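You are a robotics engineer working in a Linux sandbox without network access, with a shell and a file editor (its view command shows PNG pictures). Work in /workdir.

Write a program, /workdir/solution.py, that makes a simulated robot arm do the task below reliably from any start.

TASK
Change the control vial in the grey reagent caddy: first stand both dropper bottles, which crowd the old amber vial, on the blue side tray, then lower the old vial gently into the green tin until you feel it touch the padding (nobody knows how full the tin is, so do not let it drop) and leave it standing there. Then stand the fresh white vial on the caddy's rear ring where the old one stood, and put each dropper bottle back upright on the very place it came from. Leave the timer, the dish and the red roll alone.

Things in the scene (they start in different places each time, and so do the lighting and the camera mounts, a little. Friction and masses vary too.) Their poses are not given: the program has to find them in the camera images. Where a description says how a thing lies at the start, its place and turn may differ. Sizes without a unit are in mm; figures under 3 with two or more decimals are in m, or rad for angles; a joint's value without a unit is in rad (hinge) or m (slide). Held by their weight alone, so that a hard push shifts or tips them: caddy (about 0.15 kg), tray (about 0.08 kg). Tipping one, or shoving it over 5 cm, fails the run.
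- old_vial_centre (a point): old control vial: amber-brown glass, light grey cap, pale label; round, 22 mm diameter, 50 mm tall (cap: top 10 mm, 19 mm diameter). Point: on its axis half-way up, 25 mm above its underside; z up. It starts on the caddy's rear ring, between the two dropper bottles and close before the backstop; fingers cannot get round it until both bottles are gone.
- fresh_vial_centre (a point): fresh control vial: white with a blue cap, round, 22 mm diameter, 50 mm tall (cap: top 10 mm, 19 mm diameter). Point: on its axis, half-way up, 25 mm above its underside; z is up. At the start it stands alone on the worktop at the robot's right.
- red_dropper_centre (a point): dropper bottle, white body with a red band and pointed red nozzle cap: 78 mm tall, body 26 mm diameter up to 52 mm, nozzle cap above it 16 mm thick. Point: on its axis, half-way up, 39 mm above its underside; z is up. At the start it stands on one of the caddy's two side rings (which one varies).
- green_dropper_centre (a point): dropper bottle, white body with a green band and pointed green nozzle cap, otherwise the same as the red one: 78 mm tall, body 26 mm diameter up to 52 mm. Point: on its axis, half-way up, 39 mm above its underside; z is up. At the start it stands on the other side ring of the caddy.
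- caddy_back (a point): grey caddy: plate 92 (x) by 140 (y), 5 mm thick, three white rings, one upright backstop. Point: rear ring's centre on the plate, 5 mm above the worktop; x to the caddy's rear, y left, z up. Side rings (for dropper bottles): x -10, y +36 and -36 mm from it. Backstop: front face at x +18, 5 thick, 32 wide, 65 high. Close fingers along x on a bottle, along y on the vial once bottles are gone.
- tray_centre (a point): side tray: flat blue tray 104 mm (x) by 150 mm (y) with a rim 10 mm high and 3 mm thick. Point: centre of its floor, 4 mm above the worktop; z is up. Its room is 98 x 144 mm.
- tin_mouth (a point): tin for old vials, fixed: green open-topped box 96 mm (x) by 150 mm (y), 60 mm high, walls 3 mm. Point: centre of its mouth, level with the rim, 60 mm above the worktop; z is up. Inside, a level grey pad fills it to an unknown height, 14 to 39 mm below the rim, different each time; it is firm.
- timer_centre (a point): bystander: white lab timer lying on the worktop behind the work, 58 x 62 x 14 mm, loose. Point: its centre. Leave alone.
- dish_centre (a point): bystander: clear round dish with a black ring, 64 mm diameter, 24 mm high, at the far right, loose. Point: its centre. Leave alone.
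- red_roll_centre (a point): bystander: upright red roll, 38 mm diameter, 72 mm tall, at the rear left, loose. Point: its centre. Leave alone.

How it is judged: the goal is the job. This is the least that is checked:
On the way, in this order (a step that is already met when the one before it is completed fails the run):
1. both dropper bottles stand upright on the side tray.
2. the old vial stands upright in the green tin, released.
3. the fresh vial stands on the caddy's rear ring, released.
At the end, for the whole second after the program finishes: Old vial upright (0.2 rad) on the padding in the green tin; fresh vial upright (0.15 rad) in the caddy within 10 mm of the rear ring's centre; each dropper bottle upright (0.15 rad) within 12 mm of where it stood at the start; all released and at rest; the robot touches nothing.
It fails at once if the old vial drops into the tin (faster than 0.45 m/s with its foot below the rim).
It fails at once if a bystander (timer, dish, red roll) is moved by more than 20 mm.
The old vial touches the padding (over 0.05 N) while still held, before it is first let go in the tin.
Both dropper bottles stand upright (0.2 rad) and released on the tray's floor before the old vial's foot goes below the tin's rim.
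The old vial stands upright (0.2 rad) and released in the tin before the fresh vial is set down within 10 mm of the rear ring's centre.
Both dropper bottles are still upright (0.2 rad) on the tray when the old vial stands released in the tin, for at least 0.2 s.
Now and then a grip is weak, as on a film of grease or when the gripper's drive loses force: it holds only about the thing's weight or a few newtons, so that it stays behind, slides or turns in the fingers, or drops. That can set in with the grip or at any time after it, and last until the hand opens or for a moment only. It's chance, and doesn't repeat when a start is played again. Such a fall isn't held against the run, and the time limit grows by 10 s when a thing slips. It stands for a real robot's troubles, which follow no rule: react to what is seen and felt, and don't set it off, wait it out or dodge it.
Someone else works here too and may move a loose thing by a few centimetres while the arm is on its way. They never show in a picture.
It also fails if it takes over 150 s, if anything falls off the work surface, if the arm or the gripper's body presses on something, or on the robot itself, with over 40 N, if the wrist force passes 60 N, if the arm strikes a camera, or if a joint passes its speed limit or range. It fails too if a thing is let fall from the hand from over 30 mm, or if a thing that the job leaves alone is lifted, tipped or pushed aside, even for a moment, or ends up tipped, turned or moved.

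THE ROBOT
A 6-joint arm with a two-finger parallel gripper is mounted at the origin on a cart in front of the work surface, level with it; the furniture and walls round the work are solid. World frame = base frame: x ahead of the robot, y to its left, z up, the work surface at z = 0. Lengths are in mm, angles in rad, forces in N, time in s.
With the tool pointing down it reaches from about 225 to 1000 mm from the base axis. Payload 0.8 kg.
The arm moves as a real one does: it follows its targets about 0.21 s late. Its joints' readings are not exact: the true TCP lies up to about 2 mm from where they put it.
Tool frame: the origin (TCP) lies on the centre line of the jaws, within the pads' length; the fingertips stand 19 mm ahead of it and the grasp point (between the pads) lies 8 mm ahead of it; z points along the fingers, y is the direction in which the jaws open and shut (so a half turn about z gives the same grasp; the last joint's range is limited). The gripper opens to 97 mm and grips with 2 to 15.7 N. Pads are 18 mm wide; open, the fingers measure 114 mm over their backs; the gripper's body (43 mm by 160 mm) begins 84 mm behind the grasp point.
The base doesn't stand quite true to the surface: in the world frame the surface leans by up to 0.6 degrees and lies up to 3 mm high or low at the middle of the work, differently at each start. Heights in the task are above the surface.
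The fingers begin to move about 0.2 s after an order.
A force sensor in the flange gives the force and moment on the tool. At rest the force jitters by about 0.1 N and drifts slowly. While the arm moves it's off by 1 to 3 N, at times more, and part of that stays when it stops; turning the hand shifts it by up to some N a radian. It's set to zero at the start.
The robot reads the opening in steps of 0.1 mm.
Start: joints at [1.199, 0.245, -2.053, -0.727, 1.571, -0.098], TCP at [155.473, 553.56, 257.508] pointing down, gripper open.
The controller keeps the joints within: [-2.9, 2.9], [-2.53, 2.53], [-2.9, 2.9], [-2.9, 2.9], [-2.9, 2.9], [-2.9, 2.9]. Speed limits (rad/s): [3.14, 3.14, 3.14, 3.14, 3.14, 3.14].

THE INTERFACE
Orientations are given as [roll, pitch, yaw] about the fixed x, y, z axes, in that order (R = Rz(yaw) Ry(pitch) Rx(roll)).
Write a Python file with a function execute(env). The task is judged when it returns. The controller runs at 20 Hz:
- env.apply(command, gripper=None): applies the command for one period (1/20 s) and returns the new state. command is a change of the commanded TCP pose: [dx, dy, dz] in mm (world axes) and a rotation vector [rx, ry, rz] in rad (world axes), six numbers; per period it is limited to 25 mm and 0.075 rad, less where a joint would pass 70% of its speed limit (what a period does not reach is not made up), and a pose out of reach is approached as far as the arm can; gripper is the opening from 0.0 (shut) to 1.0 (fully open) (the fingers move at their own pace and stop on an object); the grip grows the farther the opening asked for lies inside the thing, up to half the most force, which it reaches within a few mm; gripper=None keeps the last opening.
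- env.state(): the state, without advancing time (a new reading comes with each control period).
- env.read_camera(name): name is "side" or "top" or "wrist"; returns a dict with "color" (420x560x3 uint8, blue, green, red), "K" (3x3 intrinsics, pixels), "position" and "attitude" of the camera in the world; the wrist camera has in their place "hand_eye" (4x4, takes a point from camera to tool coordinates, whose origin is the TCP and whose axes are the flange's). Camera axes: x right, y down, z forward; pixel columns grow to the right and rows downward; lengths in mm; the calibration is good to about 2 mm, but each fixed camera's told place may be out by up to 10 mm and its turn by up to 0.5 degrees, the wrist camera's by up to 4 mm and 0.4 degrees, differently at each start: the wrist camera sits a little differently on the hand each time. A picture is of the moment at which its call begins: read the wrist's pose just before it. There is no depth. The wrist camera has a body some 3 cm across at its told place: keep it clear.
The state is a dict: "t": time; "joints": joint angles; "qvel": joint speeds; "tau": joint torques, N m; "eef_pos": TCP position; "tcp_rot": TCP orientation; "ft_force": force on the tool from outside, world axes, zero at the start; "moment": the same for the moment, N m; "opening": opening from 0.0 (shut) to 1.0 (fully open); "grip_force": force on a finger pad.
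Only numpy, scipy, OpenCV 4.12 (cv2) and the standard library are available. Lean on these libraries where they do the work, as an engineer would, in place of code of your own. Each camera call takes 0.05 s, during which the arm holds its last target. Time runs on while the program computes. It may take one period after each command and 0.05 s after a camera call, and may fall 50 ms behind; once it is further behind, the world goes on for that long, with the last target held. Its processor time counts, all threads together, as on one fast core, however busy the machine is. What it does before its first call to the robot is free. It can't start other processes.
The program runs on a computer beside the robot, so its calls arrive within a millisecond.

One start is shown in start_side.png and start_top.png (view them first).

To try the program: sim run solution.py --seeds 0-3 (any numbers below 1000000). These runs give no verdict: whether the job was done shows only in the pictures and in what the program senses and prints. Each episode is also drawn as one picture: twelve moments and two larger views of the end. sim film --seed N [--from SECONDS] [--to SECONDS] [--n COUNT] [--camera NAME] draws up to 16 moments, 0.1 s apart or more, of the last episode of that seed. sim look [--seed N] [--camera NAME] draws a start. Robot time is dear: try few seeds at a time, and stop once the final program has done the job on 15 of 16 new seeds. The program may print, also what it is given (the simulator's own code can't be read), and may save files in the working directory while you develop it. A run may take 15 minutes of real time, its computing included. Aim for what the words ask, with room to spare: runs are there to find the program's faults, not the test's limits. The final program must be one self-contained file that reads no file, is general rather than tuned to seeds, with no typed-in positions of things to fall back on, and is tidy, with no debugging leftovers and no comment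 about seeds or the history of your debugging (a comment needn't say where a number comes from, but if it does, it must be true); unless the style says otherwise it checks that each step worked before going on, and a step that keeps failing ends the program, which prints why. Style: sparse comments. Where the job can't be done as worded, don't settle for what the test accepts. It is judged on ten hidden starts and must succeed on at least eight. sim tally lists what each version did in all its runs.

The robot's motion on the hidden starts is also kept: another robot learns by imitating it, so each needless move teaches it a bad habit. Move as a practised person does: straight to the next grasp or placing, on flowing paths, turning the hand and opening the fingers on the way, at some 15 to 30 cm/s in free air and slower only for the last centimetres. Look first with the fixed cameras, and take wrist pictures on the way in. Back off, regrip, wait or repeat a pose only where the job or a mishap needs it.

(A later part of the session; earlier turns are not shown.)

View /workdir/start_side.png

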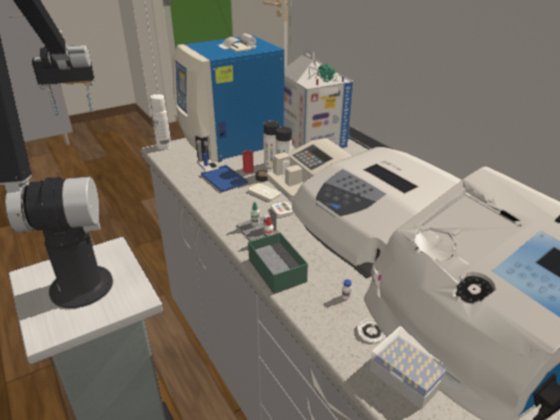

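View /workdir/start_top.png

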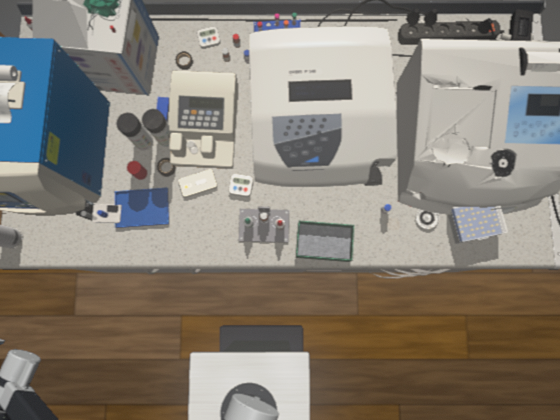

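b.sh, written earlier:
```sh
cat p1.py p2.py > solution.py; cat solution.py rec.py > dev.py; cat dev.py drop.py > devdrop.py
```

```bash
cd /workdir && cat b.sh && wc -l p1.py p2.py && cat p1.py
```

```bash
cd /workdir && sed -n 1,480p p2.py
```

```bash
cd /workdir && sed -n '481,$p' p2.py; cat rec.py
```

```text
cat p1.py p2.py > solution.py; cat solution.py rec.py > dev.py; cat dev.py drop.py > devdrop.py
  404 p1.py
  841 p2.py
 1245 total
"""Change the control vial in the reagent caddy. Units: mm, rad, N, s."""
import itertools
from collections import deque
from dataclasses import dataclass, field, replace
from functools import partial
from typing import NamedTuple

import cv2
import numpy as np
from numpy.lib.stride_tricks import sliding_window_view
from scipy.optimize import least_squares
from scipy.spatial.distance import cdist
from scipy.spatial.transform import Rotation

cv2.setNumThreads(1)

UP = np.array([0.0, 0.0, 1.0])
DT = 0.05
STROKE = 97.0
TIP = 19.0
FINGER_THICK = 10.0
FINGER_HALF_WIDTH = 9.0
# The open strip of the bench, in front of its machines.
BENCH_MIDDLE, BENCH_HALF = np.array([490.0, -60.0]), np.array([110.0, 480.0])

# Round things from the foot up: (height, radius, paint of the part above).
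PALE, WHITE, TINT = 2, 3, 1
BOTTLE = [(0, 13, PALE), (33, 13, TINT), (38, 13, PALE), (45, 13, WHITE), (51, 10.5, WHITE),
          (54, 7.5, TINT), (62, 7.5, TINT), (78, 2.3, None)]
OLD_VIAL = [(0, 11, TINT), (2.5, 11, PALE), (28.5, 11, TINT), (31, 11, TINT), (41, 7.2, WHITE),
            (41, 9.2, WHITE), (50, 9.2, None)]
FRESH_VIAL = [(0, 11, PALE), (29, 11, WHITE), (41.4, 6.7, WHITE), (41.4, 8.8, TINT), (50, 8.8, None)]
ROLL = [(0, 19, TINT), (72, 19, None)]

# Colours: hue and its tolerance in degrees, then the saturations that count not at all and in full.
RED, AMBER = (351, 12, 0.2, 0.5), (17, 6, 0.2, 0.45)
NOZZLE_GREEN, TIN_GREEN = (165, 15, 0.15, 0.4), (140, 16, 0.1, 0.25)
CAP_BLUE, TRAY_BLUE = (224, 4, 0.25, 0.55), (215, 8, 0.2, 0.45)


class Failure(Exception):
    """The job cannot go on."""


class Mishap(Exception):
    """A step went wrong and can be tried again."""


def unit(angle):
    return np.stack([np.cos(angle), np.sin(angle)], -1)


def turned(points, angle):
    c, s = np.cos(angle), np.sin(angle)
    return np.asarray(points, float) @ np.array([[c, s], [-s, c]])


def wrap(angle):
    return (angle + np.pi) % (2 * np.pi) - np.pi


def axis_of(heading, elevation):
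    return np.r_[np.cos(elevation) * unit(heading), np.sin(elevation)]


def corners(*ranges):
    return np.array(list(itertools.product(*ranges)), float)


def outline(half_x, half_y, spacing):
    """Points round a rectangle and the directions of its outward normals."""
    xs = np.arange(-half_x + spacing / 2, half_x, spacing)
    ys = np.arange(-half_y + spacing / 2, half_y, spacing)
    sides = [corners([half_x], ys), corners(xs, [half_y]), corners([-half_x], ys), corners(xs, [-half_y])]
    return np.vstack(sides), np.repeat(np.arange(4) * np.pi / 2, [len(s) for s in sides])


@dataclass(eq=False)
class Vessel:
    name: str
    profile: list
    colour: tuple
    mark: float                  # height of its most telling part
    grip: float                  # fingertips' height above its foot
    foot: np.ndarray = None
    axis: np.ndarray = field(default_factory=UP.copy)
    support: object = None
    floor: float = 0.0           # height above the worktop of what it rests on
    seen: float = -np.inf

    @property
    def radius(self):
        return self.profile[0][1]

    @property
    def height(self):
        return self.profile[-1][0]

    @property
    def upright(self):
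        return self.axis[2] > 0.98

    @property
    def heading(self):
        return np.arctan2(self.axis[1], self.axis[0])

    @property
    def elevation(self):
        return np.arcsin(self.axis[2])


@dataclass(eq=False)
class Holder:
    name: str
    half: tuple
    height: float
    floor: tuple                 # lowest and highest that its floor may be
    colour: tuple = None
    xy: np.ndarray = None
    yaw: float = 0.0
    seen: float = -np.inf

    def to_world(self, local):
        return self.xy + turned(local, self.yaw)

    def to_local(self, xy):
        return turned(xy - self.xy, -self.yaw)


# The caddy's frame is centred on its plate.
REAR_RING = np.array([20.0, 0.0])
BACKSTOP = corners([40.5], np.linspace(-14, 14, 8))
CADDY_MARKS = np.vstack(
    [REAR_RING + 14 * unit(np.arange(24) * np.pi / 12)]
    + [REAR_RING + [-10, y] + 16 * unit(np.arange(24) * np.pi / 12) for y in (-36, 36)]
    + [stud + 1.2 * unit(np.arange(8) * np.pi / 4) for stud in corners((-38, 38), (-62, 62))])


# ---------------------------------------------------------------- pictures

class View:
    """A picture with the pose of its camera and a mask of what the hand does not hide."""

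    def __init__(self, shot, rotation, position, time):
        self.image, self.K = shot["color"], shot["K"]
        self.R, self.eye, self.time = rotation, np.asarray(position, float), time
        self.free = np.full(self.image.shape[:2], 255, np.uint8)
        self.velocity = np.zeros(3)

    def project(self, points):
        p = (points - self.eye) @ self.R @ self.K.T
        return p[..., :2] / np.maximum(p[..., 2:], 1e-3)

    def hide(self, points):
        cv2.fillConvexPoly(self.free, cv2.convexHull(self.project(points).astype(np.int32)), 0)

    def frames(self, point, margin):
        pixel = self.project(point)
        return (pixel > margin).all() and (pixel < np.subtract(self.free.shape[::-1], margin)).all()

    def shows(self, point, margin=15):
        return self.frames(point, margin) and self.free[tuple(self.project(point)[::-1].astype(int))] > 0


class Patch:
    """Part of a view, resampled on a level plane."""

    def __init__(self, view, centre, half, scale):
        self.view, self.z, self.scale = view, centre[2], scale
        self.origin = centre[:2] - half
        size = tuple(int(n) for n in np.broadcast_to(2 * np.asarray(half) * scale + 1, 2))
        plane = np.column_stack([[1 / scale, 0, 0], [0, 1 / scale, 0], np.r_[self.origin, self.z] - view.eye])
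        H = view.K @ view.R.T @ plane
        self.image = cv2.warpPerspective(view.image, H, size, flags=cv2.INTER_LINEAR | cv2.WARP_INVERSE_MAP,
                                         borderMode=cv2.BORDER_REPLICATE)
        self.free = cv2.warpPerspective(view.free, H, size, flags=cv2.INTER_NEAREST | cv2.WARP_INVERSE_MAP) > 0
        self.grey = cv2.cvtColor(self.image, cv2.COLOR_BGR2GRAY)

    def pixels(self, points):
        ray = points - self.view.eye
        on_plane = self.view.eye[:2] + ray[..., :2] * (self.z - self.view.eye[2]) / ray[..., 2:]
        return (on_plane - self.origin) * self.scale

    def world(self, pixels):
        return np.c_[pixels / self.scale + self.origin, np.full(len(pixels), self.z)]

    def tint(self, colour):
        hue, tolerance, dull, vivid = colour
        h, s, v = cv2.split(cv2.cvtColor(self.image.astype(np.float32), cv2.COLOR_BGR2HSV))
        off = np.abs((h - hue + 180) % 360 - 180)
        return np.clip(2 - off / tolerance, 0, 1) * np.clip((s * v / (v + 5) - dull) / (vivid - dull), 0, 1) * self.free

    def brightness(self):
        return np.log(self.grey.astype(np.float32) + 10)

    def edges(self):
        return edge_field(self.brightness()) * self.free[..., None]


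def edge_field(image):
    """Edge direction as a doubled angle, so that it does not depend on which side is lighter."""
    image = cv2.GaussianBlur(image, (0, 0), 0.9)
    gx, gy = (cv2.Sobel(image, cv2.CV_32F, *d, scale=1 / 8) for d in ((1, 0), (0, 1)))
    return np.dstack([gx * gx - gy * gy, 2 * gx * gy]) / (gx * gx + gy * gy + 0.025 ** 2)[..., None]


def peak(scores):
    """Highest score and its place (column, row) to a fraction of a pixel."""
    _, best, _, (col, row) = cv2.minMaxLoc(scores)
    place = np.array([col, row], float)
    for k, (line, i) in enumerate(((scores[row], col), (scores[:, col], row))):
        if 0 < i < len(line) - 1:
            place[k] += (line[i + 1] - line[i - 1]) / (2 * (2 * best - line[i - 1] - line[i + 1]) + 1e-9)
    return best, place


def hoops(vessel, foot, axis):
    side = np.cross(axis, [1, 0, 0] if abs(axis[2]) > 0.7 else UP)
    side /= np.linalg.norm(side)
    circle = unit(np.arange(24) * np.pi / 12) @ [side, np.cross(axis, side)]
    return np.array([foot + z * axis + r * circle for z, r, _ in vessel.profile])


def draw(patch, vessel, foot, axis):
    """The vessel as it would look in the patch: paint labels and their offset."""
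    rings = patch.pixels(hoops(vessel, foot, axis))
    offset = np.floor(rings.min((0, 1)) - 4 * patch.scale)
    cols, rows = np.ceil(rings.max((0, 1)) + 4 * patch.scale - offset).astype(int)
    labels = np.zeros((2 * rows, 2 * cols), np.uint8)
    rings = np.round(((rings - offset) * 2 + 0.5) * 16).astype(np.int32)
    heights = np.array([z for z, _, _ in vessel.profile])
    level = (patch.view.eye - foot) @ axis
    for i in np.argsort(-np.maximum(heights[:-1] - level, level - heights[1:])):
        cv2.fillConvexPoly(labels, cv2.convexHull(rings[i:i + 2].reshape(-1, 2)), vessel.profile[i][2], shift=4)
    tint, shade = (cv2.resize(a.astype(np.float32), (cols, rows), interpolation=cv2.INTER_AREA)
                   for a in (labels == TINT, labels))
    return tint, edge_field(shade), offset


def match_vessel(view, vessel, mark, axes, reach, scale=1.3, edge_share=0.5):
    """Best score, mark point and axis of a vessel within reach of a point, at that point's height."""
    span = max(np.abs(Patch(view, mark, 0, 1).pixels(hoops(vessel, mark - vessel.mark * a, a))).max() for a in axes)
    patch = Patch(view, mark, np.add(reach, min(span, 150) + 7), scale)
    tint, edges = patch.tint(vessel.colour), patch.edges()
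    steps = np.broadcast_to(np.round(np.multiply(reach, scale)).astype(int), 2)
    best = (0.0, mark, axes[0])
    for axis in axes:
        model_tint, model_edges, offset = draw(patch, vessel, mark - vessel.mark * axis, axis)
        low = (offset - steps).astype(int)
        high = low + 2 * steps + model_tint.shape[::-1]
        if low.min() < 0 or (high > tint.shape[::-1]).any():
            continue
        window = np.s_[low[1]:high[1], low[0]:high[0]]
        overlap = cv2.matchTemplate(tint[window], model_tint, cv2.TM_CCORR)
        painted = cv2.matchTemplate(tint[window], np.ones_like(model_tint), cv2.TM_CCORR)
        colour = 2 * overlap / (model_tint.sum() + overlap + 0.5 * (painted - overlap))
        contour = cv2.matchTemplate(edges[window], model_edges, cv2.TM_CCORR) / (model_edges ** 2).sum()
        score, place = peak(np.maximum(colour, 0) ** (1 - edge_share) * np.maximum(contour, 0) ** edge_share)
        if score > best[0]:
            best = (score, mark + np.r_[(place - steps) / scale, 0], axis)
    return best


def match_holder(view, holder, xy, ground, yaws, reach, scale):
    """Best score, place and turn of the caddy, tray or tin within reach of a place."""
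    patch = Patch(view, np.r_[xy, ground + holder.height], np.add(reach, 115 + holder.height), scale)
    steps = np.broadcast_to(np.round(np.multiply(reach, scale)).astype(int), 2)
    rim, normals = outline(*holder.half, 5)

    def along(layer, pixels, weights):
        windows = sliding_window_view(layer, tuple(2 * steps[::-1] + 1))
        col, row = np.clip(np.round(pixels).astype(int) - steps, 0, np.array(windows.shape[1::-1]) - 1).T
        return np.tensordot(np.broadcast_to(weights / len(col), len(col)).astype(np.float32), windows[row, col], 1)

    def placed(local, yaw, z):
        return patch.pixels(np.c_[xy + turned(local, yaw), np.broadcast_to(ground + z, len(local))])

    if holder.colour is None:
        edges, light = patch.edges(), patch.brightness()
        lines = cv2.morphologyEx(light, cv2.MORPH_TOPHAT, np.ones((int(7 * scale) | 1,) * 2))
        lines = cv2.GaussianBlur(np.minimum(lines / 0.3, 1) * patch.free, (0, 0), 0.7)
    else:
        tint = cv2.blur(patch.tint(holder.colour), (3, 3))
        tint = (2 * tint - 1) * patch.free

    found = []
    for yaw in yaws:
        if holder.colour is None:
            pixels, doubled = placed(rim, yaw, holder.height), unit(2 * (normals + yaw))
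            scores = (along(edges[..., 0], pixels, doubled[:, 0]) + along(edges[..., 1], pixels, doubled[:, 1])
                      + along(lines, placed(CADDY_MARKS, yaw, holder.height), 1.5)) / 2
        else:
            # A wall that faces the camera is outlined by its foot, any other by its rim.
            facing = (unit(normals + yaw) * (view.eye[:2] - xy - turned(rim, yaw))).sum(1) > 0
            z = np.where(facing, 0, holder.height)
            scores = sum(along(tint, placed(rim + d * unit(normals), yaw, z), w)
                         for d, w in ((-2, 0.5), (2, -0.25), (5, -0.25)))
        found.append(peak(scores))
    score, (index, _) = peak(np.float32([[s for s, _ in found]]))
    place = found[int(round(index))][1]
    return score, xy + (place - steps) / scale, np.interp(index, np.arange(len(yaws)), yaws)


def triangulate(views, points):
    """The point nearest to the rays from each view through its point."""
    rays = [(p - v.eye) / np.linalg.norm(p - v.eye) for v, p in zip(views, points)]
    across = [np.eye(3) - np.outer(r, r) for r in rays]
    return np.linalg.solve(sum(across), sum(a @ v.eye for a, v in zip(across, views)))


def match_pose(views, vessel, near, reach):
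    """Score, mark point and axis of a vessel in any attitude, from two views."""
    def fit(axis):
        return np.mean([match_vessel(v, vessel, mark, [axis], 2, scale)[0] for v in views])

    axes = [UP] + [axis_of(h, e) for h in np.arange(16) * np.pi / 8 for e in (-0.5, 0, 0.5, 1)]
    _, mark, axis = max((match_vessel(v, vessel, near, axes[:1] + axes[2::4] + axes[4::8], reach, 0.6) for v in views),
                        key=lambda found: found[0])
    for slack, spread, scale in ((30, 0, 1), (8, 0.2, 1.3), (4, 0.08, 1.8)):
        mark = triangulate(views, [match_vessel(v, vessel, mark, [axis], slack)[1] for v in views])
        if not -10 < mark[2] < 140:
            return 0, mark, axis
        if spread:
            heading, elevation = np.arctan2(axis[1], axis[0]), np.arcsin(axis[2])
            axes = [UP] + [axis_of(heading + h, elevation + e) for h, e in corners((-1, 0, 1), (-1, 0, 1)) * spread]
        axis = max(axes, key=fit)
    return fit(axis), mark, axis


def find_dish(view, centre, reach):
    """The dish is known by its black ring."""
    patch = Patch(view, np.r_[centre, 15], reach + 30, 0.5)
    radius = np.hypot(*np.mgrid[-14:15, -14:15]) / patch.scale
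    ring = np.float32((radius < 11) | (radius > 19))
    score, place = peak(cv2.matchTemplate(patch.brightness(), ring, cv2.TM_CCOEFF_NORMED))
    return score, patch.world(place[None] + 14)[0, :2]


def camera_shift(shot, width):
    """How far the wrist camera sits from its told place, from where it sees the two pads."""
    eye, K = shot["hand_eye"], shot["K"]
    directions = unit(np.arange(32) * np.pi / 16).T
    image = shot["color"].astype(np.float32)
    blue = ((image[..., 0] - image[..., 2]) / (image.sum(2) + 20) > 0.07).astype(np.uint8)
    blobs = [b[:, 0] for b in cv2.findContours(blue, cv2.RETR_EXTERNAL, cv2.CHAIN_APPROX_NONE)[0] if len(b) > 80]
    pads = [corners((-8.2, 8.2), (side * width / 2, side * (width / 2 + 2.7)), (-34.2, 14.9)) for side in (-1, 1)]

    def extent(pad, shift):
        p = (pad - eye[:3, 3] - shift) @ eye[:3, :3] @ K.T
        return (p[:, :2] / p[:, 2:] @ directions).max(0)

    extents = [(b @ directions).max(0) + 0.3 for b in blobs]
    seen = [min(extents, key=lambda e: np.abs(e - extent(pad, 0)).mean(), default=0) for pad in pads]
    fit = least_squares(lambda s: np.concatenate([extent(p, s) - e for p, e in zip(pads, seen)]),
                        np.zeros(3), loss="soft_l1", f_scale=0.5)
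    return fit.x if np.median(np.abs(fit.fun)) < 1.5 else np.zeros(3)


class Worktop:
    """The leaning work surface, triangulated from its speckles in successive wrist pictures."""

    def __init__(self):
        self.info = np.diag([1 / 0.005 ** 2, 1 / 0.005 ** 2, 1 / 3.0 ** 2])
        self.moment, self.plane, self.last = np.zeros(3), np.zeros(3), None

    @staticmethod
    def terms(xy):
        return np.insert(xy[..., :2] - BENCH_MIDDLE, 2, 1, axis=-1)

    def z(self, xy):
        return self.terms(xy) @ self.plane

    def learn(self, view):
        last = self.last
        if last is not None and np.linalg.norm(view.eye[:2] - last.eye[:2]) < 35:
            return
        self.last = view
        if last is None:
            return
        xy = (view.eye[:2] + last.eye[:2]) / 2
        a, b = (Patch(v, np.r_[xy, self.z(xy)], 130, 1) for v in (last, view))
        box = np.ones((15, 15), np.uint8)
        plain = a.free & b.free & (cv2.cvtColor(a.image, cv2.COLOR_BGR2HSV)[..., 1] < 75) & (a.grey > 70)
        plain &= cv2.morphologyEx(cv2.medianBlur(a.grey, 5), cv2.MORPH_GRADIENT, box[:3, :3]) < 16
        start = cv2.goodFeaturesToTrack(a.grey, 150, 0.02, 8, mask=cv2.erode(plain.astype(np.uint8), box))
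        if start is None:
            return
        end, ok, error = cv2.calcOpticalFlowPyrLK(a.grey, b.grey, start, None, winSize=(15, 15), maxLevel=1,
                                                  minEigThreshold=2e-5)
        p, q = a.world(start[:, 0]), b.world(end[:, 0])
        slant = ((q - view.eye) / (a.z - view.eye[2]) - (p - last.eye) / (a.z - last.eye[2]))[:, :2]
        gap = (p - q)[:, :2]
        rise = (gap * slant).sum(1) / (slant ** 2).sum(1)
        miss = np.linalg.norm(gap - rise[:, None] * slant, axis=1)
        good = (ok[:, 0] > 0) & (error[:, 0] < 6) & (np.abs(rise) < 9) & (miss < 1)
        if good.sum() >= 12:
            middle, _ = max(((r, (np.abs(rise[good] - r) < 1.2).sum()) for r in rise[good]), key=lambda c: c[1])
            good &= np.abs(rise - middle) < 2
            terms = self.terms(p[good].mean(0))
            # Smear shifts a picture along the motion, which cancels only at equal velocities.
            variance = 1.5 + (0.01 * np.linalg.norm(view.velocity - last.velocity)) ** 2 / (slant ** 2).sum(1).mean()
            self.info += np.outer(terms, terms) / variance
            self.moment += terms * (a.z + np.median(rise[good])) / variance
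            self.plane = np.linalg.solve(self.info, self.moment)
```

```text


# ---------------------------------------------------------------- motion

SPEED, CLIMB, TURN, TILT, RAMP = 270.0, 190.0, 1.15, 0.55, 0.45
ROUNDING = 22.0
LAG = 0.24
DRAG = 1.7          # the arm runs this far outward coming down and as far inward going up


def attitude(pose):
    """A pose is x, y, z, yaw and a pitch about the jaws' axis; at zero pitch the tool points down."""
    return Rotation.from_euler("ZXY", [pose[3], np.pi, pose[4]])


def pose_of(xy=(0, 0), z=0, yaw=0, pitch=0):
    return np.array([*xy, z, yaw, pitch], float)


def outward(pose, distance):
    return pose_of(pose[:2] / np.hypot(*pose[:2]) * distance)


@dataclass
class Stroke:
    """A smooth change of pose. The arm follows the sum of overlapping strokes."""
    change: np.ndarray
    start: float
    duration: float
    ramp: float = RAMP

    @property
    def end(self):
        return self.start + self.duration

    def share(self, t):
        ramp = min(self.ramp, self.duration / 2)
        u = np.array([t - self.start, t - self.end + ramp]) / ramp
        c = np.clip(u, 0, 1)
        run = (c ** 3 - c ** 4 / 2 + np.maximum(u - 1, 0)) * ramp
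        return (run[0] - run[1]) / (self.duration - ramp)


def duration_of(change):
    cruise = max(np.hypot(*change[:2]) / SPEED, abs(change[2]) / CLIMB, abs(change[3]) / TURN + abs(change[4]) / TILT)
    return cruise + RAMP if cruise > RAMP else max(2 * np.sqrt(cruise * RAMP), 0.3)


class Arm:
    def __init__(self, env):
        self.env, self.state = env, env.state()
        self.sent = np.array(self.state["eef_pos"], float)
        self.sent_turn = Rotation.from_euler("xyz", self.state["tcp_rot"])
        self.rest = np.r_[self.sent, self.state["tcp_rot"][2], 0]
        self.strokes = []
        self.jaws, self.rising, self.velocity = self.width, True, np.zeros(3)

    @property
    def time(self):
        return self.state["t"]

    @property
    def width(self):
        return self.state["opening"] * STROKE

    @property
    def position(self):
        return np.asarray(self.state["eef_pos"])

    @property
    def rotation(self):
        return Rotation.from_euler("xyz", self.state["tcp_rot"]).as_matrix()

    @property
    def goal(self):
        return self.rest + sum(s.change for s in self.strokes)

    @property
    def arrival(self):
        return max([s.end for s in self.strokes], default=self.time)

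    def planned(self, t):
        return self.rest + sum(s.change * s.share(t) for s in self.strokes)

    def add(self, change, start=0.0, duration=None, ramp=RAMP):
        self.strokes.append(Stroke(change, max(start, self.time), duration or duration_of(change), ramp))
        return self.strokes[-1]

    def halt(self, coast=0.15):
        """Drop the plan and brake smoothly."""
        here = self.planned(self.time)
        speed = (self.planned(self.time + DT) - here) / DT
        self.rest, self.strokes = here, []
        if coast:
            brake = Stroke(speed * 2 * coast, self.time - 2 * coast, 4 * coast)
            self.rest, self.strokes = here - brake.change / 2, [brake]

    def stop_at_contact(self):
        """Take back the lead that the target has over the arm, which would press on."""
        self.rest, self.strokes = np.r_[self.goal[:2], self.position[2] + 1.5, self.goal[3:]], []

    def resync(self):
        """At rest: make good any motion that the controller has left out."""
        if np.linalg.norm(self.position - self.sent) > 4:
            self.sent, self.sent_turn = self.position.copy(), Rotation.from_matrix(self.rotation)

    def step(self, lead=0.0):
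        self.state = self.env.state()
        before, pose = self.position.copy(), self.planned(self.time + DT + lead)
        shift, turn = pose[:3] - self.sent, (attitude(pose) * self.sent_turn.inv()).as_rotvec()
        swing = (self.sent[0] * shift[1] - self.sent[1] * shift[0]) / (self.sent[:2] @ self.sent[:2])
        excess = max(1, np.linalg.norm(shift) / 24, np.linalg.norm(turn) / 0.074, abs(turn[2] - swing) / 0.1)
        shift, turn = shift / excess, turn / excess
        self.state = self.env.apply(np.r_[shift, turn], self.jaws / STROKE)
        self.velocity = (self.position - before) / DT
        self.sent, self.sent_turn = self.sent + shift, Rotation.from_rotvec(turn) * self.sent_turn
        self.rest = self.rest + sum(s.change for s in self.strokes if s.end <= self.time)
        self.strokes = [s for s in self.strokes if s.end > self.time]


# ---------------------------------------------------------------- the scene

# Room taken by the bench's fixed machines: lowest and highest corner.
MACHINES = np.array([[[598, -380, 0], [1100, 0, 115]],
                     [[635, -380, 0], [1100, 0, 165]],
                     [[515, -1100, 0], [1100, -500, 135]],
                     [[535, -1100, 0], [1100, -410, 170]],
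                     [[575, -1100, 0], [1100, -410, 205]],
                     [[610, -1100, 0], [1100, -410, 245]],
                     [[505, 420, 0], [1000, 750, 420]],
                     [[490, 350, 0], [555, 420, 20]],
                     [[430, -700, 0], [560, -540, 65]]], float)
# Points on the gripper's body, the wrist camera and the wrist, in the tool frame.
HAND = np.vstack([corners((-22, 22), np.linspace(-80, 80, 7), [-76]), corners((-22, 22), (-80, 0, 80), [-125]),
                  corners((62, 92), (-3, 27), (-120, -150)),
                  corners((-45, 45), (-45, 45), (-170, -230))])
FLIP = np.diag([1.0, -1.0, -1.0])


def machine_clearance(points):
    outside = np.maximum(MACHINES[:, 0] - points[..., None, :], points[..., None, :] - MACHINES[:, 1])
    return outside.max(-1).min((-1, -2))


def hand_points(poses):
    poses = np.atleast_2d(poses)
    turns = Rotation.from_euler("ZXY", np.c_[poses[:, 3], np.full(len(poses), np.pi), poses[:, 4]]).as_matrix()
    return HAND @ turns.transpose(0, 2, 1) + poses[:, None, :3]


class Grasp(NamedTuple):
    pose: np.ndarray
    opening: float
    room: float


class Scene:
    """What is known of the things on the bench."""

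    def __init__(self):
        self.worktop = Worktop()
        self.caddy = Holder("caddy", (46, 70), 5, (5, 5))
        self.tray = Holder("tray", (52, 75), 10, (4, 4), TRAY_BLUE)
        self.tin = Holder("tin", (48, 75), 60, (21, 46), TIN_GREEN)
        self.red = Vessel("red bottle", BOTTLE, RED, 64, 18)
        self.green = Vessel("green bottle", BOTTLE, NOZZLE_GREEN, 64, 18)
        self.old = Vessel("old vial", OLD_VIAL, AMBER, 45, 14)
        self.fresh = Vessel("fresh vial", FRESH_VIAL, CAP_BLUE, 45, 14)
        self.holders = [self.caddy, self.tray, self.tin]
        self.vessels = [self.red, self.green, self.old, self.fresh]
        self.bystanders = []

    def survey(self, view):
        def find_holder(holder, xy, reach):
            _, xy, yaw = match_holder(view, holder, xy, 0, np.linspace(-0.6, 0.6, 13), reach, 0.33)
            score, holder.xy, holder.yaw = match_holder(view, holder, xy, 0, yaw + np.linspace(-0.1, 0.1, 7), 6, 0.7)
            if score < 0.15:
                raise Failure(f"the top camera does not show the {holder.name}")

        def find_vessel(vessel, xy, reach, support, least):
            vessel.support, vessel.floor = support, support.height if support else 0
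            score, mark, _ = match_vessel(view, vessel, np.r_[xy, vessel.floor + vessel.mark], [UP], reach, 0.6)
            if score < least:
                raise Failure(f"the top camera does not show the {vessel.name}")
            vessel.foot = mark - vessel.mark * UP

        for holder in (self.tin, self.tray):
            find_holder(holder, BENCH_MIDDLE, BENCH_HALF)
            rim = holder.to_world(corners((-1.06, 1.06), (-1.04, 1.04)) * holder.half)
            view.hide(np.vstack([np.c_[rim, np.full(4, z)] for z in (0, holder.height)]))
        find_vessel(self.green, BENCH_MIDDLE, BENCH_HALF, self.caddy, 0.2)
        find_holder(self.caddy, self.green.foot[:2], 70)
        find_vessel(self.red, self.caddy.xy, (50, 70), self.caddy, 0.2)
        find_vessel(self.old, self.caddy.xy, (40, 50), self.caddy, 0)
        find_vessel(self.fresh, BENCH_MIDDLE - [0, BENCH_HALF[1] / 2], BENCH_HALF / [1, 2], None, 0.3)
        score, xy = find_dish(view, BENCH_MIDDLE - [0, BENCH_HALF[1] * 0.7], BENCH_HALF * [0.8, 0.4])
        if score > 0.45:
            self.bystanders.append(np.r_[xy, 36, 24])
        roll = Vessel("red roll", ROLL, RED, 72, 0)
        score, top, _ = match_vessel(view, roll, np.r_[BENCH_MIDDLE + BENCH_HALF * [1, 0.7], 72], [UP], 100, 0.5)
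        if score > 0.45:
            self.bystanders.append(np.r_[top[:2], 25, 72])

    def standing_on(self, holder):
        return [v for v in self.vessels if holder and v.support is holder]

    def holder_under(self, xy):
        return next((h for h in self.holders if (np.abs(h.to_local(xy)) < h.half).all()), None)

    def track_holder(self, view, holder):
        ground = self.worktop.z(holder.xy)
        if not view.frames(np.r_[holder.xy, ground], 30) or np.linalg.norm(view.eye[:2] - holder.xy) > 220:
            return
        plate = holder is self.caddy
        yaws = holder.yaw + np.linspace(-0.12, 0.12, 7)
        score, xy, yaw = match_holder(view, holder, holder.xy, ground, yaws, *((45, 1) if plate else (60, 0.5)))
        first, jumped = holder.seen < 0, np.linalg.norm(xy - holder.xy) > 4
        if score < (0.22 if not jumped else 0.31 if first else 0.38):
            return
        for vessel in self.standing_on(holder):
            if jumped and (not first or vessel.seen < 0):
                vessel.foot[:2] = xy + turned(holder.to_local(vessel.foot[:2]), yaw)
        if first and holder is self.tin and self.fresh.seen < 0:
            # The tin is fixed, so the difference is the top camera's error.
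            for place in [self.fresh.foot] + self.bystanders:
                place[:2] += xy - holder.xy
        weight = 1 if first or jumped else 0.5
        holder.xy, holder.yaw = holder.xy + weight * (xy - holder.xy), holder.yaw + weight * (yaw - holder.yaw)
        holder.seen = view.time

    def track_vessel(self, view, vessel):
        if vessel.upright:
            vessel.foot[2] = self.worktop.z(vessel.foot) + vessel.floor
        mark = vessel.foot + vessel.mark * vessel.axis
        if not view.shows(mark) or np.linalg.norm(view.eye[:2] - mark[:2]) > 200:
            return
        axes = [UP] if vessel.upright else [axis_of(vessel.heading + d, vessel.elevation) for d in (0, -0.07, 0.07)]
        score, found, axis = match_vessel(view, vessel, mark, axes, 45 if vessel.upright else 25)
        first, jumped = vessel.seen < 0, np.linalg.norm(found - mark) > 4
        if score > (0.28 if not jumped else 0.42 if first else 0.5):
            weight = 1 if first or jumped else 0.6
            vessel.foot, vessel.axis = mark + weight * (found - mark) - vessel.mark * axis, axis
            vessel.seen = view.time

    def search(self, views, vessel, xy, reach):
        """Look for a vessel that may be standing, lying or leaning anywhere near xy."""
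        score, mark, axis = match_pose(views, vessel, np.r_[xy, 35], reach)
        if score < 0.48:
            return False
        vessel.support = self.holder_under((mark + (25 - vessel.mark) * axis)[:2])
        ground = self.worktop.z(mark)
        floors = vessel.support.floor if vessel.support else (0, 0)
        lying = np.clip(mark[2], *np.add(floors, ground + vessel.radius))
        if axis[2] > 0.96:
            axis = UP
        elif abs(mark[2] - lying) < 4 and axis[2] > -0.25:
            axis, mark[2] = axis_of(np.arctan2(axis[1], axis[0]), 0), lying
        vessel.foot, vessel.axis = mark - vessel.mark * axis, axis
        vessel.floor = np.clip(vessel.foot[2] - ground, *floors)
        vessel.seen = views[-1].time
        return True

    def obstacles(self, ignore=None):
        """Upright cylinders as rows of x, y, radius and top."""
        rows = list(self.bystanders)
        for v in self.vessels:
            if v is ignore:
                continue
            if v.upright:
                rows.append(np.r_[v.foot[:2], v.radius, v.floor + v.height])
            else:
                spine = v.foot + np.arange(5, v.height, 10)[:, None] * v.axis
                rows += [np.r_[p[:2], v.radius, p[2] + v.radius] for p in spine]
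        rows = [np.array(rows), np.c_[self.caddy.to_world(BACKSTOP), np.tile([3, 70], (len(BACKSTOP), 1))]]
        for holder in self.holders:
            rim = holder.to_world(outline(*np.subtract(holder.half, 1.5), 6)[0])
            rows.append(np.c_[rim, np.tile([2, holder.height], (len(rim), 1))])
        rows = np.vstack(rows)
        rows[:, 3] += self.worktop.z(rows[:, :2])
        return rows

    def headroom(self, a, b, ignore):
        """Height that the lowest point of the hand or its load needs between two places."""
        rows = self.obstacles(ignore)
        way = b[:2] - a[:2]
        along = np.clip((rows[:, :2] - a[:2]) @ way / (way @ way + 1e-6), 0, 1)
        near = np.linalg.norm(rows[:, :2] - a[:2] - along[:, None] * way, axis=1) - rows[:, 2] < 45
        return rows[near, 3].max(initial=self.worktop.z(a) + 24) + 8

    def finger_plan(self, vessel, foot, usual, pitches=(0,)):
        """The way to put the fingers round a standing vessel with most room and little turning."""
        rows = self.obstacles(vessel)
        rows = rows[(rows[:, 3] > foot[2] + vessel.grip - 5) & (np.hypot(*(rows[:, :2] - foot[:2]).T) < 85)]
        yaws = usual + np.arange(-60, 61) * 0.07
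        yaws, pitch = corners(yaws[np.abs(yaws - np.arctan2(foot[1], foot[0])) < 2.6], pitches).T
        gaps = np.arange(3, 9)
        back = (rows[:, 3] - foot[2] - vessel.grip) * np.tan(pitch)[:, None]
        ahead = unit(yaws) @ (rows[:, :2] - foot[:2]).T
        across = np.abs(ahead + back / 2) - np.abs(back / 2) - FINGER_HALF_WIDTH - 6 * np.abs(pitch)[:, None]
        along = np.abs(unit(yaws + np.pi / 2) @ (rows[:, :2] - foot[:2]).T) - vessel.radius - FINGER_THICK
        clear = np.hypot(np.maximum(across, 0), np.maximum(along - gaps[:, None, None], 0)) - rows[:, 2]
        room = np.minimum(clear.min(-1, initial=99), gaps[:, None])
        # The vessel's axis passes through the pads 7 mm behind the fingertips.
        poses = np.c_[foot[:2] - (TIP - 7) * np.sin(pitch)[:, None] * unit(yaws),
                      foot[2] + vessel.grip + 7 + (TIP - 7) * np.cos(pitch), yaws, pitch]
        machines = machine_clearance(hand_points(poses))
        merit = (room - np.maximum(5 - room, 0) - 2 * np.abs(yaws - usual) - 8 * np.abs(pitch)
                 - 0.15 * np.maximum(15 - machines, 0) - 2 * np.maximum(3 - machines, 0))
        g, y = np.unravel_index(merit.argmax(), merit.shape)
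        return Grasp(poses[y], 2 * (vessel.radius + gaps[g]), min(room[g, y], machines[y] + 3))

    def leaning_room(self, vessel, pose, opening):
        """Least distance from a hand in any pose to what is round it."""
        fingers = corners((-9, 9), np.outer((-1, 1), [vessel.radius + 3, opening / 2 + 4, opening / 2 + FINGER_THICK]).ravel(),
                          np.linspace(-60, TIP, 14))
        points = attitude(pose).apply(np.vstack([HAND, fingers])) + pose[:3]
        rows = self.obstacles(vessel)
        things = np.maximum(cdist(points[:, :2], rows[:, :2]) - rows[:, 2], points[:, 2:] - rows[:, 3]).min(1)
        hand = np.minimum(things, points[:, 2] - self.worktop.z(pose))[:len(HAND)].min()
        return min(things.min(), hand - 8, machine_clearance(points))

    def free_spots(self, vessel, near):
        """Bare places on the worktop, the roomy and near ones first."""
        spots = BENCH_MIDDLE + corners(np.arange(-60, 46, 15), np.arange(-320, 361, 20))
        spots = spots[[self.holder_under(s) is None for s in spots]]
        rows = self.obstacles(vessel)
        room = (cdist(spots, rows[:, :2]) - rows[:, 2]).min(1)
        cost = np.linalg.norm(spots - near, axis=1) + 10 * np.maximum(50 - room, 0)
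        return spots[np.argsort(cost)]


# ---------------------------------------------------------------- the job

FIRM_GRIP = 7.0
CREEP = 11.0


class WeakGrip(Mishap):
    """The grip gave way as the lift began."""


class Turned(Mishap):
    """The load leans too much in the fingers to be placed."""


@dataclass
class Load:
    """A held vessel, in a frame at the TCP whose z runs back along the fingers."""
    vessel: Vessel
    pivot: np.ndarray            # point of its axis between the pads
    below: float                 # length from there to its foot
    lean: float                  # turn about the jaws' axis
    origin: np.ndarray           # pose in which it was taken
    slide: float = 0.0           # how far it has moved out of the fingers

    @property
    def axis(self):
        return np.array([np.sin(self.lean), 0, np.cos(self.lean)])

    @property
    def foot(self):
        return self.pivot - self.below * self.axis

    def pose_over(self, foot, yaw):
        """The pose in which the vessel is upright with its foot at a given point."""
        pose = pose_of(yaw=yaw, pitch=self.lean)
        pose[:3] = foot - attitude(pose).apply(FLIP @ self.foot)
        return pose

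    def measure(self, view):
        """Follow the vessel if it has slid or turned in the fingers."""
        vessel = self.vessel
        mark = self.foot + vessel.mark * self.axis
        known, found, _ = match_vessel(view, vessel, mark, [self.axis], 2, 2, 0.1)
        if known > 0.6 and np.linalg.norm(found - mark) < 1:
            return
        best = (max(match_vessel(view, vessel, mark, [self.axis], 0, 2, 0.1)[0] + 0.03, 0.6), self.below, self.lean)
        for turn in (0, -0.25, 0.25, -0.5, 0.5, -0.8, 0.8):
            trial = replace(self, lean=self.lean + turn)
            for reach, scale in (((24, 6), 1), (2, 2)):
                mark = trial.foot + vessel.mark * trial.axis
                score, found, _ = match_vessel(view, vessel, mark, [trial.axis], reach, scale, 0.1)
                run = np.linalg.lstsq(np.c_[trial.axis, view.eye - found], view.eye - self.pivot, rcond=None)[0][0]
                trial.below = np.clip(vessel.mark - run, 0, vessel.height + 5)
            best = max(best, (score - 0.06 * (turn != 0), trial.below, trial.lean))
            if best[0] > 0.8:
                break
        self.slide += best[1] - self.below
        _, self.below, self.lean = best


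@dataclass(eq=False)
class Step:
    vessel: Vessel
    holder: Holder
    spot: np.ndarray
    tolerance: float
    following: Vessel            # what is to be picked up next
    done: bool = False
    tries: int = 0

    def met(self):
        v = self.vessel
        return (self.done and v.upright and v.support is self.holder
                and np.linalg.norm(self.holder.to_local(v.foot[:2]) - self.spot) < self.tolerance)


class Job:
    def __init__(self, env):
        self.env, self.arm, self.scene = env, Arm(env), Scene()
        self.load, self.gap = None, STROKE
        self.homes, self.steps = {}, {}
        self.shift = np.zeros(3)
        self.last_look = -np.inf
        self.forces = deque([0.0], 12)

    @property
    def carried(self):
        return self.load and self.load.vessel

    # -------- seeing

    def top_view(self):
        shot = self.env.read_camera("top")
        return View(shot, Rotation.from_euler("xyz", shot["attitude"]).as_matrix(), shot["position"], self.arm.time)

    def wrist_views(self):
        """One picture, seen from the hand's own frame and from the world's."""
        arm = self.arm
        arm.state = self.env.state()
        shot = self.env.read_camera("wrist")
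        eye = shot["hand_eye"]
        inner = View(shot, FLIP @ eye[:3, :3], FLIP @ (eye[:3, 3] + self.shift), arm.time)
        for side in (-1, 1):
            inner.hide(corners((-9, 9), side * (arm.width / 2 + np.array([0.5, 11])), (-TIP, 60)))
            inner.hide(corners((-20, 20), side * (arm.width / 2 + np.array([0, 50])), (58, 75)))
        inner.hide(corners((-22, 22), (-80, 80), (76, 85)))
        R = arm.rotation @ FLIP
        outer = View(shot, R @ inner.R, arm.position + R @ inner.eye, arm.time)
        outer.free, outer.velocity = inner.free.copy(), arm.velocity
        if self.load:
            outer.hide(hoops(self.carried, self.load.foot, self.load.axis).reshape(-1, 3) @ R.T + arm.position)
        self.last_look = arm.time
        return inner, outer

    def look(self, things):
        inner, view = self.wrist_views()
        if self.load:
            self.load.measure(inner)
        if things:
            self.scene.worktop.learn(view)
        for thing in things:
            if isinstance(thing, Holder):
                self.scene.track_holder(view, thing)
            else:
                self.scene.track_vessel(view, thing)

    # -------- moving

    def advance(self, watch=None):
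        """One period of motion, with a wrist picture every few periods unless watch is None."""
        arm = self.arm
        due = watch is not None and arm.time - self.last_look > 0.19
        arm.step(DT / 2 if due else 0)
        self.forces.append(arm.state["ft_force"][2])
        if self.load and arm.width < 12:
            raise Mishap(f"the {self.carried.name} slid out of the fingers")
        if due:
            self.look(watch)
        return due

    def wait(self, seconds):
        end = self.arm.time + seconds
        while self.arm.time < end - 1e-6:
            self.advance()

    def settle(self):
        self.wait(self.arm.arrival - self.arm.time + 1.5 * LAG)
        self.arm.resync()
```

```text
    def push(self):
        """Sudden upward force on the hand."""
        return self.forces[-1] - np.median(list(self.forces)[:-2] or 0)

    def gives_way(self):
        arm, load = self.arm, self.load
        barely_lifted = arm.position[2] < load.origin[2] + 15
        return (load.slide > 3 and abs(load.lean) < 0.2) or (barely_lifted and arm.state["grip_force"] < FIRM_GRIP)

    def hang(self):
        """How far the hand or its load reaches below the TCP."""
        if self.load:
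            return max(np.linalg.norm(self.load.foot) + self.carried.radius * abs(np.sin(self.load.lean)), TIP)
        return TIP + 2

    def rise(self, z):
        arm = self.arm
        if z > arm.goal[2] + 1:
            if arm.planned(arm.time + DT)[2] <= arm.planned(arm.time)[2] and not arm.rising:
                arm.add(outward(arm.goal, 2 * DRAG))
            arm.add(pose_of(z=z - arm.goal[2]))
            arm.rising = True

    def travel(self, aim, watch, proof):
        """Go to a goal from above, starting again if it jumps or the load meets something on the way down."""
        if not any(self.swoop(aim, watch, proof) for _ in range(3)):
            raise Mishap("the hand does not get down to its goal")

    def swoop(self, aim, watch, proof):
        """Rise, cross and descend while wrist pictures correct the goal. Returns just before the end."""
        arm = self.arm

        def error():
            nonlocal goal
            goal = aim()
            return goal.pose + outward(goal.pose, -DRAG) - arm.goal

        goal = aim()
        headroom = self.scene.headroom(arm.goal, goal.pose, self.carried)
        level = max(headroom + self.hang(), goal.pose[2] - 10)
        route = np.linspace(arm.goal, goal.pose, 12)[1:-1]
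        for route[:, 2] in level + ROUNDING + 10 * np.arange(12):
            if machine_clearance(hand_points(route)).min() > 5:
                level = route[0, 2] - ROUNDING
                break
        self.rise(level + ROUNDING)
        start = next(t for t in arm.time + DT * np.arange(99) if arm.planned(t + 0.1)[2] >= level)
        crossing = error()
        crossing[2] = min(level + ROUNDING - arm.goal[2], 0)
        aligned = arm.add(crossing, start).end
        overlap = 0.38 if goal.room > 6 else 0.2
        while arm.time < aligned - overlap or (proof and arm.time - proof.seen > 0.7):
            if arm.time > aligned + 0.8:
                raise Mishap(f"the {proof.name} is not to be seen")
            if not self.load and arm.time >= start:
                arm.jaws = goal.opening
            looked = self.advance(watch)
            if self.load and arm.time < start - 0.05 and self.gives_way():
                raise WeakGrip(f"the grip on the {self.carried.name} is weak")
            if looked:
                change = error()
                change[2] = max(headroom + self.hang() + ROUNDING / 2 - arm.goal[2], 0)
                if np.abs(change / [4, 4, 4, 0.1, 0.1]).max() > 1:
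                    begin = max(start, arm.time)
                    aligned = arm.add(change, begin, max(duration_of(change), aligned - begin)).end
                else:
                    arm.add(change, start, np.clip(aligned - arm.time, 0.3, 0.8))
        if abs(crossing[4]) > 0.55:
            self.settle()
        descent = arm.add(pose_of(z=error()[2]))
        arm.rising = False
        if not self.load:
            arm.jaws = goal.opening
        while arm.time < descent.end - 0.15:
            if self.advance(watch if arm.time < descent.end - 0.45 else None):
                change = error()
                if np.hypot(*change[:2]) > 6 or abs(change[3]) > 0.15:
                    arm.halt()
                    return False
                arm.add(change)
            if self.push() > 6:
                arm.stop_at_contact()
                if not self.load:
                    raise Mishap("the fingers struck something")
                self.look([])
                return arm.position[2] < aim().pose[2] + 3
        return True

    # -------- handling

    def fallen_grasp(self, vessel, side, slant, gap, further, higher):
        """The hand leans over the cap end, its lowest corner just above the vessel's underside."""
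        azimuth = np.arctan2(vessel.foot[1], vessel.foot[0])
        pose = pose_of(yaw=azimuth + wrap(vessel.heading + (side < 0) * np.pi - azimuth), pitch=-side * slant)
        low = vessel.foot + (vessel.grip + 11 + further) * vessel.axis + (3 + higher - vessel.radius) * UP
        pose[:3] = low - attitude(pose).apply([side * FINGER_HALF_WIDTH, 0, TIP])
        opening = 2 * (vessel.radius + gap)
        room = min(self.scene.leaning_room(vessel, pose, opening), gap, 6)
        return Grasp(pose, opening, room if abs(pose[3] - azimuth) < 2.35 else -99)

    def standing_grasp(self, vessel, usual):
        foot = np.r_[vessel.foot[:2], self.scene.worktop.z(vessel.foot) + vessel.floor]
        return self.scene.finger_plan(vessel, foot, usual, (0,) if vessel.support else (0, 0.25, 0.45))

    def placing(self, step, usual, lean=0.0):
        xy = step.holder.to_world(step.spot)
        foot = np.r_[xy, self.scene.worktop.z(xy) + step.holder.floor[1]]
        return foot, self.scene.finger_plan(step.vessel, foot, usual, (lean,))

    def pick(self, step):
        arm, scene, vessel = self.arm, self.scene, step.vessel
        # Where the hand is free to turn, half the turn for the next move is made on this one.
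        yaw = (arm.goal[3] + self.placing(step, arm.goal[3])[1].pose[3]) / 2

        def aim_standing():
            nonlocal yaw
            grasp = self.standing_grasp(vessel, yaw)
            yaw = grasp.pose[3]
            return grasp

        def merit(choice):
            grasp = self.fallen_grasp(vessel, *choice)
            _, slant, gap, further, higher = choice
            left = np.pi / 2 - vessel.elevation - slant
            awkward = 3 * abs(left - slant) + 0.5 * abs(grasp.pose[3] - arm.goal[3]) + (further + 2 * higher - gap / 2) / 10
            return grasp.room - awkward - 99 * (left > 1.25)

        if vessel.upright:
            aim = aim_standing
        else:
            choice = max(itertools.product((1, -1), (0.15, 0.35, 0.55, 0.75, 0.95), (3, 7), (0, vessel.grip - 5),
                                           (0, 6)), key=merit)
            aim = partial(self.fallen_grasp, vessel, *choice)
            if aim().room < -3:
                raise Failure(f"the {vessel.name} lies where the fingers cannot get round it")
        self.travel(aim, [vessel.support] + scene.standing_on(vessel.support) if vessel.support else [vessel], vessel)
        if scene.caddy.seen < 0:
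            raise Mishap("the caddy is not to be seen")
        self.homes.setdefault(vessel, scene.caddy.to_local(vessel.foot[:2]))
        self.wait(arm.arrival - arm.time)
        # The arm stops a little short of its target; without this it would press the vessel down.
        arm.add(pose_of(z=2), duration=0.2)
        self.grip(vessel)

    def grip(self, vessel):
        arm = self.arm
        self.gap, arm.jaws = arm.jaws, 0
        self.wait(0.25)
        limit = arm.time + 0.5
        while arm.time < limit and arm.state["grip_force"] < FIRM_GRIP:
            self.advance()
        if abs(arm.width - 2 * vessel.radius) > 2.5:
            arm.jaws = self.gap
            raise Mishap(f"the fingers missed the {vessel.name}")
        R = arm.rotation @ FLIP
        foot, axis = (vessel.foot - arm.position) @ R * [1, 0, 1], vessel.axis @ R
        below = (-6 * UP - foot) @ axis
        self.load = load = Load(vessel, foot + below * axis * [1, 0, 1], below, np.arctan2(axis[0], axis[2]), arm.goal)
        mark = load.foot + vessel.mark * load.axis
        score, found, _ = match_vessel(self.wrist_views()[0], vessel, mark, [load.axis], 6, 2, 0.1)
        if score > 0.55:
            load.pivot += found - mark
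        vessel.support = None

    def lower(self, spread):
        """Creep down from just above the highest floor until the load's foot is felt or seen to touch."""
        arm, load = self.arm, self.load
        below = load.below
        depth = spread + (16 if load.slide > 2 else 10)
        if self.push() < 4:
            creep = arm.add(pose_of(z=-depth), duration=depth / CREEP + 0.15, ramp=0.15)
            while self.push() < 2.2 and load.below > below - 3:
                if arm.time > creep.end + LAG:
                    self.report(f"no touch felt: the {load.vessel.name} has been pushed up between the fingers")
                    break
                doubtful = arm.state["grip_force"] < FIRM_GRIP or arm.time > creep.end - 0.2
                self.advance([] if doubtful else None)
            arm.stop_at_contact()

    def let_go(self, opening, holder):
        arm, load = self.arm, self.load
        vessel, arm.jaws = load.vessel, opening
        self.advance()
        self.look([])
        vessel.foot, vessel.axis = arm.position + arm.rotation @ FLIP @ load.foot, UP
        floor = vessel.foot[2] - self.scene.worktop.z(vessel.foot)
        vessel.support, vessel.floor = holder, np.clip(floor, *holder.floor) if holder else 0
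        if holder and holder.floor[1] - holder.floor[0] > 6:
            holder.floor = (vessel.floor - 3, vessel.floor + 3)
        self.load = None
        self.wait(0.15)

    def withdraw(self, vessel):
        """Rise off a vessel just let go and check that it is standing."""
        arm = self.arm
        self.rise(self.scene.headroom(arm.goal, arm.goal, None) + self.hang() + ROUNDING)
        released = arm.time
        self.wait(0.35)
        while vessel.seen < released:
            if arm.time > released + 1.2:
                raise Mishap(f"the {vessel.name} is not standing where it was put")
            self.advance([vessel])

    def place(self, step):
        arm, scene, load, holder = self.arm, self.scene, self.load, step.holder
        yaw, grasp = arm.goal[3], None
        if step.following and step.following.upright:
            yaw = (yaw + self.standing_grasp(step.following, yaw).pose[3]) / 2

        def aim():
            nonlocal yaw, grasp
            foot, grasp = self.placing(step, yaw, load.lean)
            if abs(load.lean) > (0.55 if grasp.room > 3 else 0.2):
                raise Turned(f"the {load.vessel.name} leans in the fingers")
            yaw = grasp.pose[3]
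            return grasp._replace(pose=load.pose_over(foot + (7 if load.slide > 2 else 4) * UP, yaw))

        self.travel(aim, [holder] + scene.standing_on(holder), holder)
        self.lower(holder.floor[1] - holder.floor[0])
        self.let_go(grasp.opening, holder)
        step.done = True
        self.withdraw(step.vessel)

    def stand_up(self):
        """Put a leaning load upright on a bare spot of the worktop, with the hand leaning instead."""
        arm, scene, load = self.arm, self.scene, self.load
        vessel, opening = load.vessel, 2 * load.vessel.radius + 16

        def aim(xy, yaw):
            pose = load.pose_over(np.r_[xy, scene.worktop.z(xy) + 7], yaw)
            return Grasp(pose, opening, scene.leaning_room(vessel, pose, opening))

        def merit(choice):
            xy, yaw = choice
            return min(aim(xy, yaw).room, 12) - 2 * abs(yaw - arm.goal[3]) - np.linalg.norm(xy - arm.goal[:2]) / 100

        choice = max(((xy, np.arctan2(xy[1], xy[0]) + twist) for xy in scene.free_spots(vessel, arm.goal[:2])[:30:5]
                      for twist in np.linspace(-2.25, 2.25, 11)), key=merit)
        self.travel(partial(aim, *choice), [], None)
        self.lower(6)
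        self.let_go(opening, None)
        self.withdraw(vessel)

    def regrip(self):
        """Set the load back where it was just taken, open the fingers and close them again."""
        arm, load = self.arm, self.load
        vessel = load.vessel
        arm.halt(0)
        arm.rising = False
        arm.add(load.origin + pose_of(z=load.slide) - arm.goal)
        self.wait(0.2)
        limit = arm.arrival + LAG
        while arm.position[2] > arm.goal[2] + 3 and arm.time < limit and self.push() < 4:
            self.advance([])
            if load.slide > arm.position[2] - load.origin[2] - 2:
                break
        self.load, arm.jaws = None, self.gap
        vessel.support = self.scene.holder_under(vessel.foot[:2])
        self.wait(0.3)
        if abs(arm.goal[2] - load.origin[2]) > 2:
            arm.add(load.origin - arm.goal)
            self.wait(arm.arrival - arm.time)
        self.grip(vessel)

    def recover(self, vessel):
        """Stop, look from two sides where the vessel has got to, and check its neighbours."""
        arm, scene = self.arm, self.scene
        dropped = self.load is not None
        near = arm.position[:2] if dropped else vessel.foot[:2]
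        vessel.support = scene.holder_under(vessel.foot[:2])
        self.load, arm.jaws = None, max(arm.jaws, 2 * vessel.radius + 14)
        arm.halt()
        self.wait(0.3)
        if dropped and vessel.upright:
            self.look([vessel])
            if vessel.seen == self.last_look:
                return
        self.rise(scene.worktop.z(near) + 150)
        self.wait(arm.arrival - arm.time - 0.4)
        for offset in (0, 0, 170, -170, 340, -340):
            centre = np.clip(near + [0, offset], BENCH_MIDDLE - BENCH_HALF, BENCH_MIDDLE + BENCH_HALF)
            yaw = np.clip(arm.goal[3], *(np.arctan2(centre[1], centre[0]) + [-2.2, 2.2]))
            middle = np.clip(centre - 55 * unit(yaw), BENCH_MIDDLE - [130, 340], BENCH_MIDDLE + [-30, 320])
            stations = [middle + side * unit(yaw + np.pi / 2) for side in (-45, 45)]
            views = []
            for xy in sorted(stations, key=lambda p: np.linalg.norm(p - arm.goal[:2])):
                arm.add(pose_of(xy, arm.goal[2], yaw) - arm.goal)
                self.settle()
                views.append(self.wrist_views()[1])
            if scene.search(views, vessel, centre, 130):
                break
        else:
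            raise Failure(f"the {vessel.name} is nowhere to be seen")
        for other in scene.vessels:
            if other is not vessel and all(v.shows(other.foot + other.mark * other.axis, 40) for v in views):
                scene.track_vessel(views[1], other)
                if other.seen < views[1].time:
                    scene.search(views, other, other.foot[:2], 90)

    def attempt(self, step):
        vessel = step.vessel
        step.done = False
        try:
            self.pick(step)
            put_down = partial(self.place, step)
            for _ in range(6):
                try:
                    return put_down()
                except Turned as trouble:
                    self.report(trouble)
                    self.arm.halt()
                    put_down = self.stand_up
                except WeakGrip as trouble:
                    self.report(trouble)
                    self.regrip()
            raise Failure(f"the grip on the {vessel.name} stays weak")
        except Mishap as trouble:
            self.report(trouble)
            if self.load and self.arm.width > 12:
                raise Failure(trouble) from None
            self.recover(vessel)

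    def report(self, text):
        print(f"{self.arm.time:5.1f} s: {text}")

    def achieve(self, vessel, holder, spot, tolerance, following):
        """Carry out a step, and again any earlier one that has come undone."""
        self.steps[vessel] = Step(vessel, holder, np.asarray(spot, float), tolerance, following)
        while step := next((s for s in self.steps.values() if not s.met()), None):
            step.tries += 1
            if step.tries > 6:
                raise Failure(f"the {step.vessel.name} does not get to the {step.holder.name}")
            self.attempt(step)
        self.report(f"the {vessel.name} stands at the {holder.name}")

    def run(self):
        arm, scene = self.arm, self.scene
        caddy, tray = scene.caddy, scene.tray
        scene.survey(self.top_view())
        self.shift = camera_shift(self.env.read_camera("wrist"), arm.width)
        arm.state = self.env.state()

        # The bottle with more room goes first, to the far end of the tray, and comes back last.
        first, second = sorted((scene.red, scene.green),
                               key=lambda b: (-min(self.standing_grasp(b, arm.goal[3]).room, 6), -b.foot[1]))
        far = 28 * np.sign(tray.xy[1] - caddy.xy[1])
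        middle = -18 if machine_clearance(np.r_[tray.to_world([0, 28]), 10][None]) < 50 else 0
        self.achieve(first, tray, (0, middle + far), 65, second)
        self.achieve(second, tray, (0, middle - far), 65, scene.old)
        self.achieve(scene.old, scene.tin, (0, 0), 65, scene.fresh)
        self.achieve(scene.fresh, caddy, REAR_RING, 6.5, None)
        self.achieve(second, caddy, self.homes[second], 7.5, None)
        self.achieve(first, caddy, self.homes[first], 7.5, None)
        self.wait(arm.arrival - arm.time + LAG)


def execute(env):
    try:
        Job(env).run()
    except Failure as reason:
        print(f"Stopped: {reason}")

import pickle, time, traceback
np.set_printoptions(precision=1,suppress=True,linewidth=200)
class Rec:
    def __init__(s,e): s.e=e;s.L=[];s.I=[]
    def state(s): return s.e.state()
    def apply(s,c,g=None):
        st=s.e.apply(c,g);s.L.append((st,np.array(c),g));return st
    def read_camera(s,n):
        st=s.e.state();c=s.e.read_camera(n);s.I.append((st,c,n));return c
_ex=execute
LOG=[]
_mv,_mh=match_vessel,match_holder
def match_vessel(view,v,*a,**k):
    r=_mv(view,v,*a,**k);LOG.append((view.time,v.name,r));return r
def match_holder(view,v,*a,**k):
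    r=_mh(view,v,*a,**k);LOG.append((view.time,v.name,r));return r
def execute(env):
    r=Rec(env)
    try:_ex(r)
    except Exception: print(traceback.format_exc())
    tag='%d'%(int(time.time()*1000)%10**8);print('tag',tag)
    for st,c,n in r.I: c['color']=cv2.imencode('.jpg',c['color'],[cv2.IMWRITE_JPEG_QUALITY,97,cv2.IMWRITE_JPEG_SAMPLING_FACTOR,cv2.IMWRITE_JPEG_SAMPLING_FACTOR_444])[1]
    pickle.dump(dict(L=r.L,I=r.I,LOG=LOG),open('/workdir/d/r%s.pkl'%tag,'wb'))
_ms=Load.measure
def _m(self,view):
    a=(self.below,self.lean);_ms(self,view)
    if abs(a[0]-self.below)>1 or a[1]!=self.lean: print('   %.2f in hand %.1f %.2f'%(view.time,self.below,self.lean))
Load.measure=_m
_lg=Job.let_go
def _l(self,o,h):
    v=self.carried;_lg(self,o,h);st=self.steps[v]
    print('   floor %.1f open %.0f yaw %.2f err %s'%(v.foot[2]-self.scene.worktop.z(v.foot),o,self.arm.goal[3],st.holder.to_local(v.foot[:2])-st.spot),'spot',st.spot)
Job.let_go=_l
```

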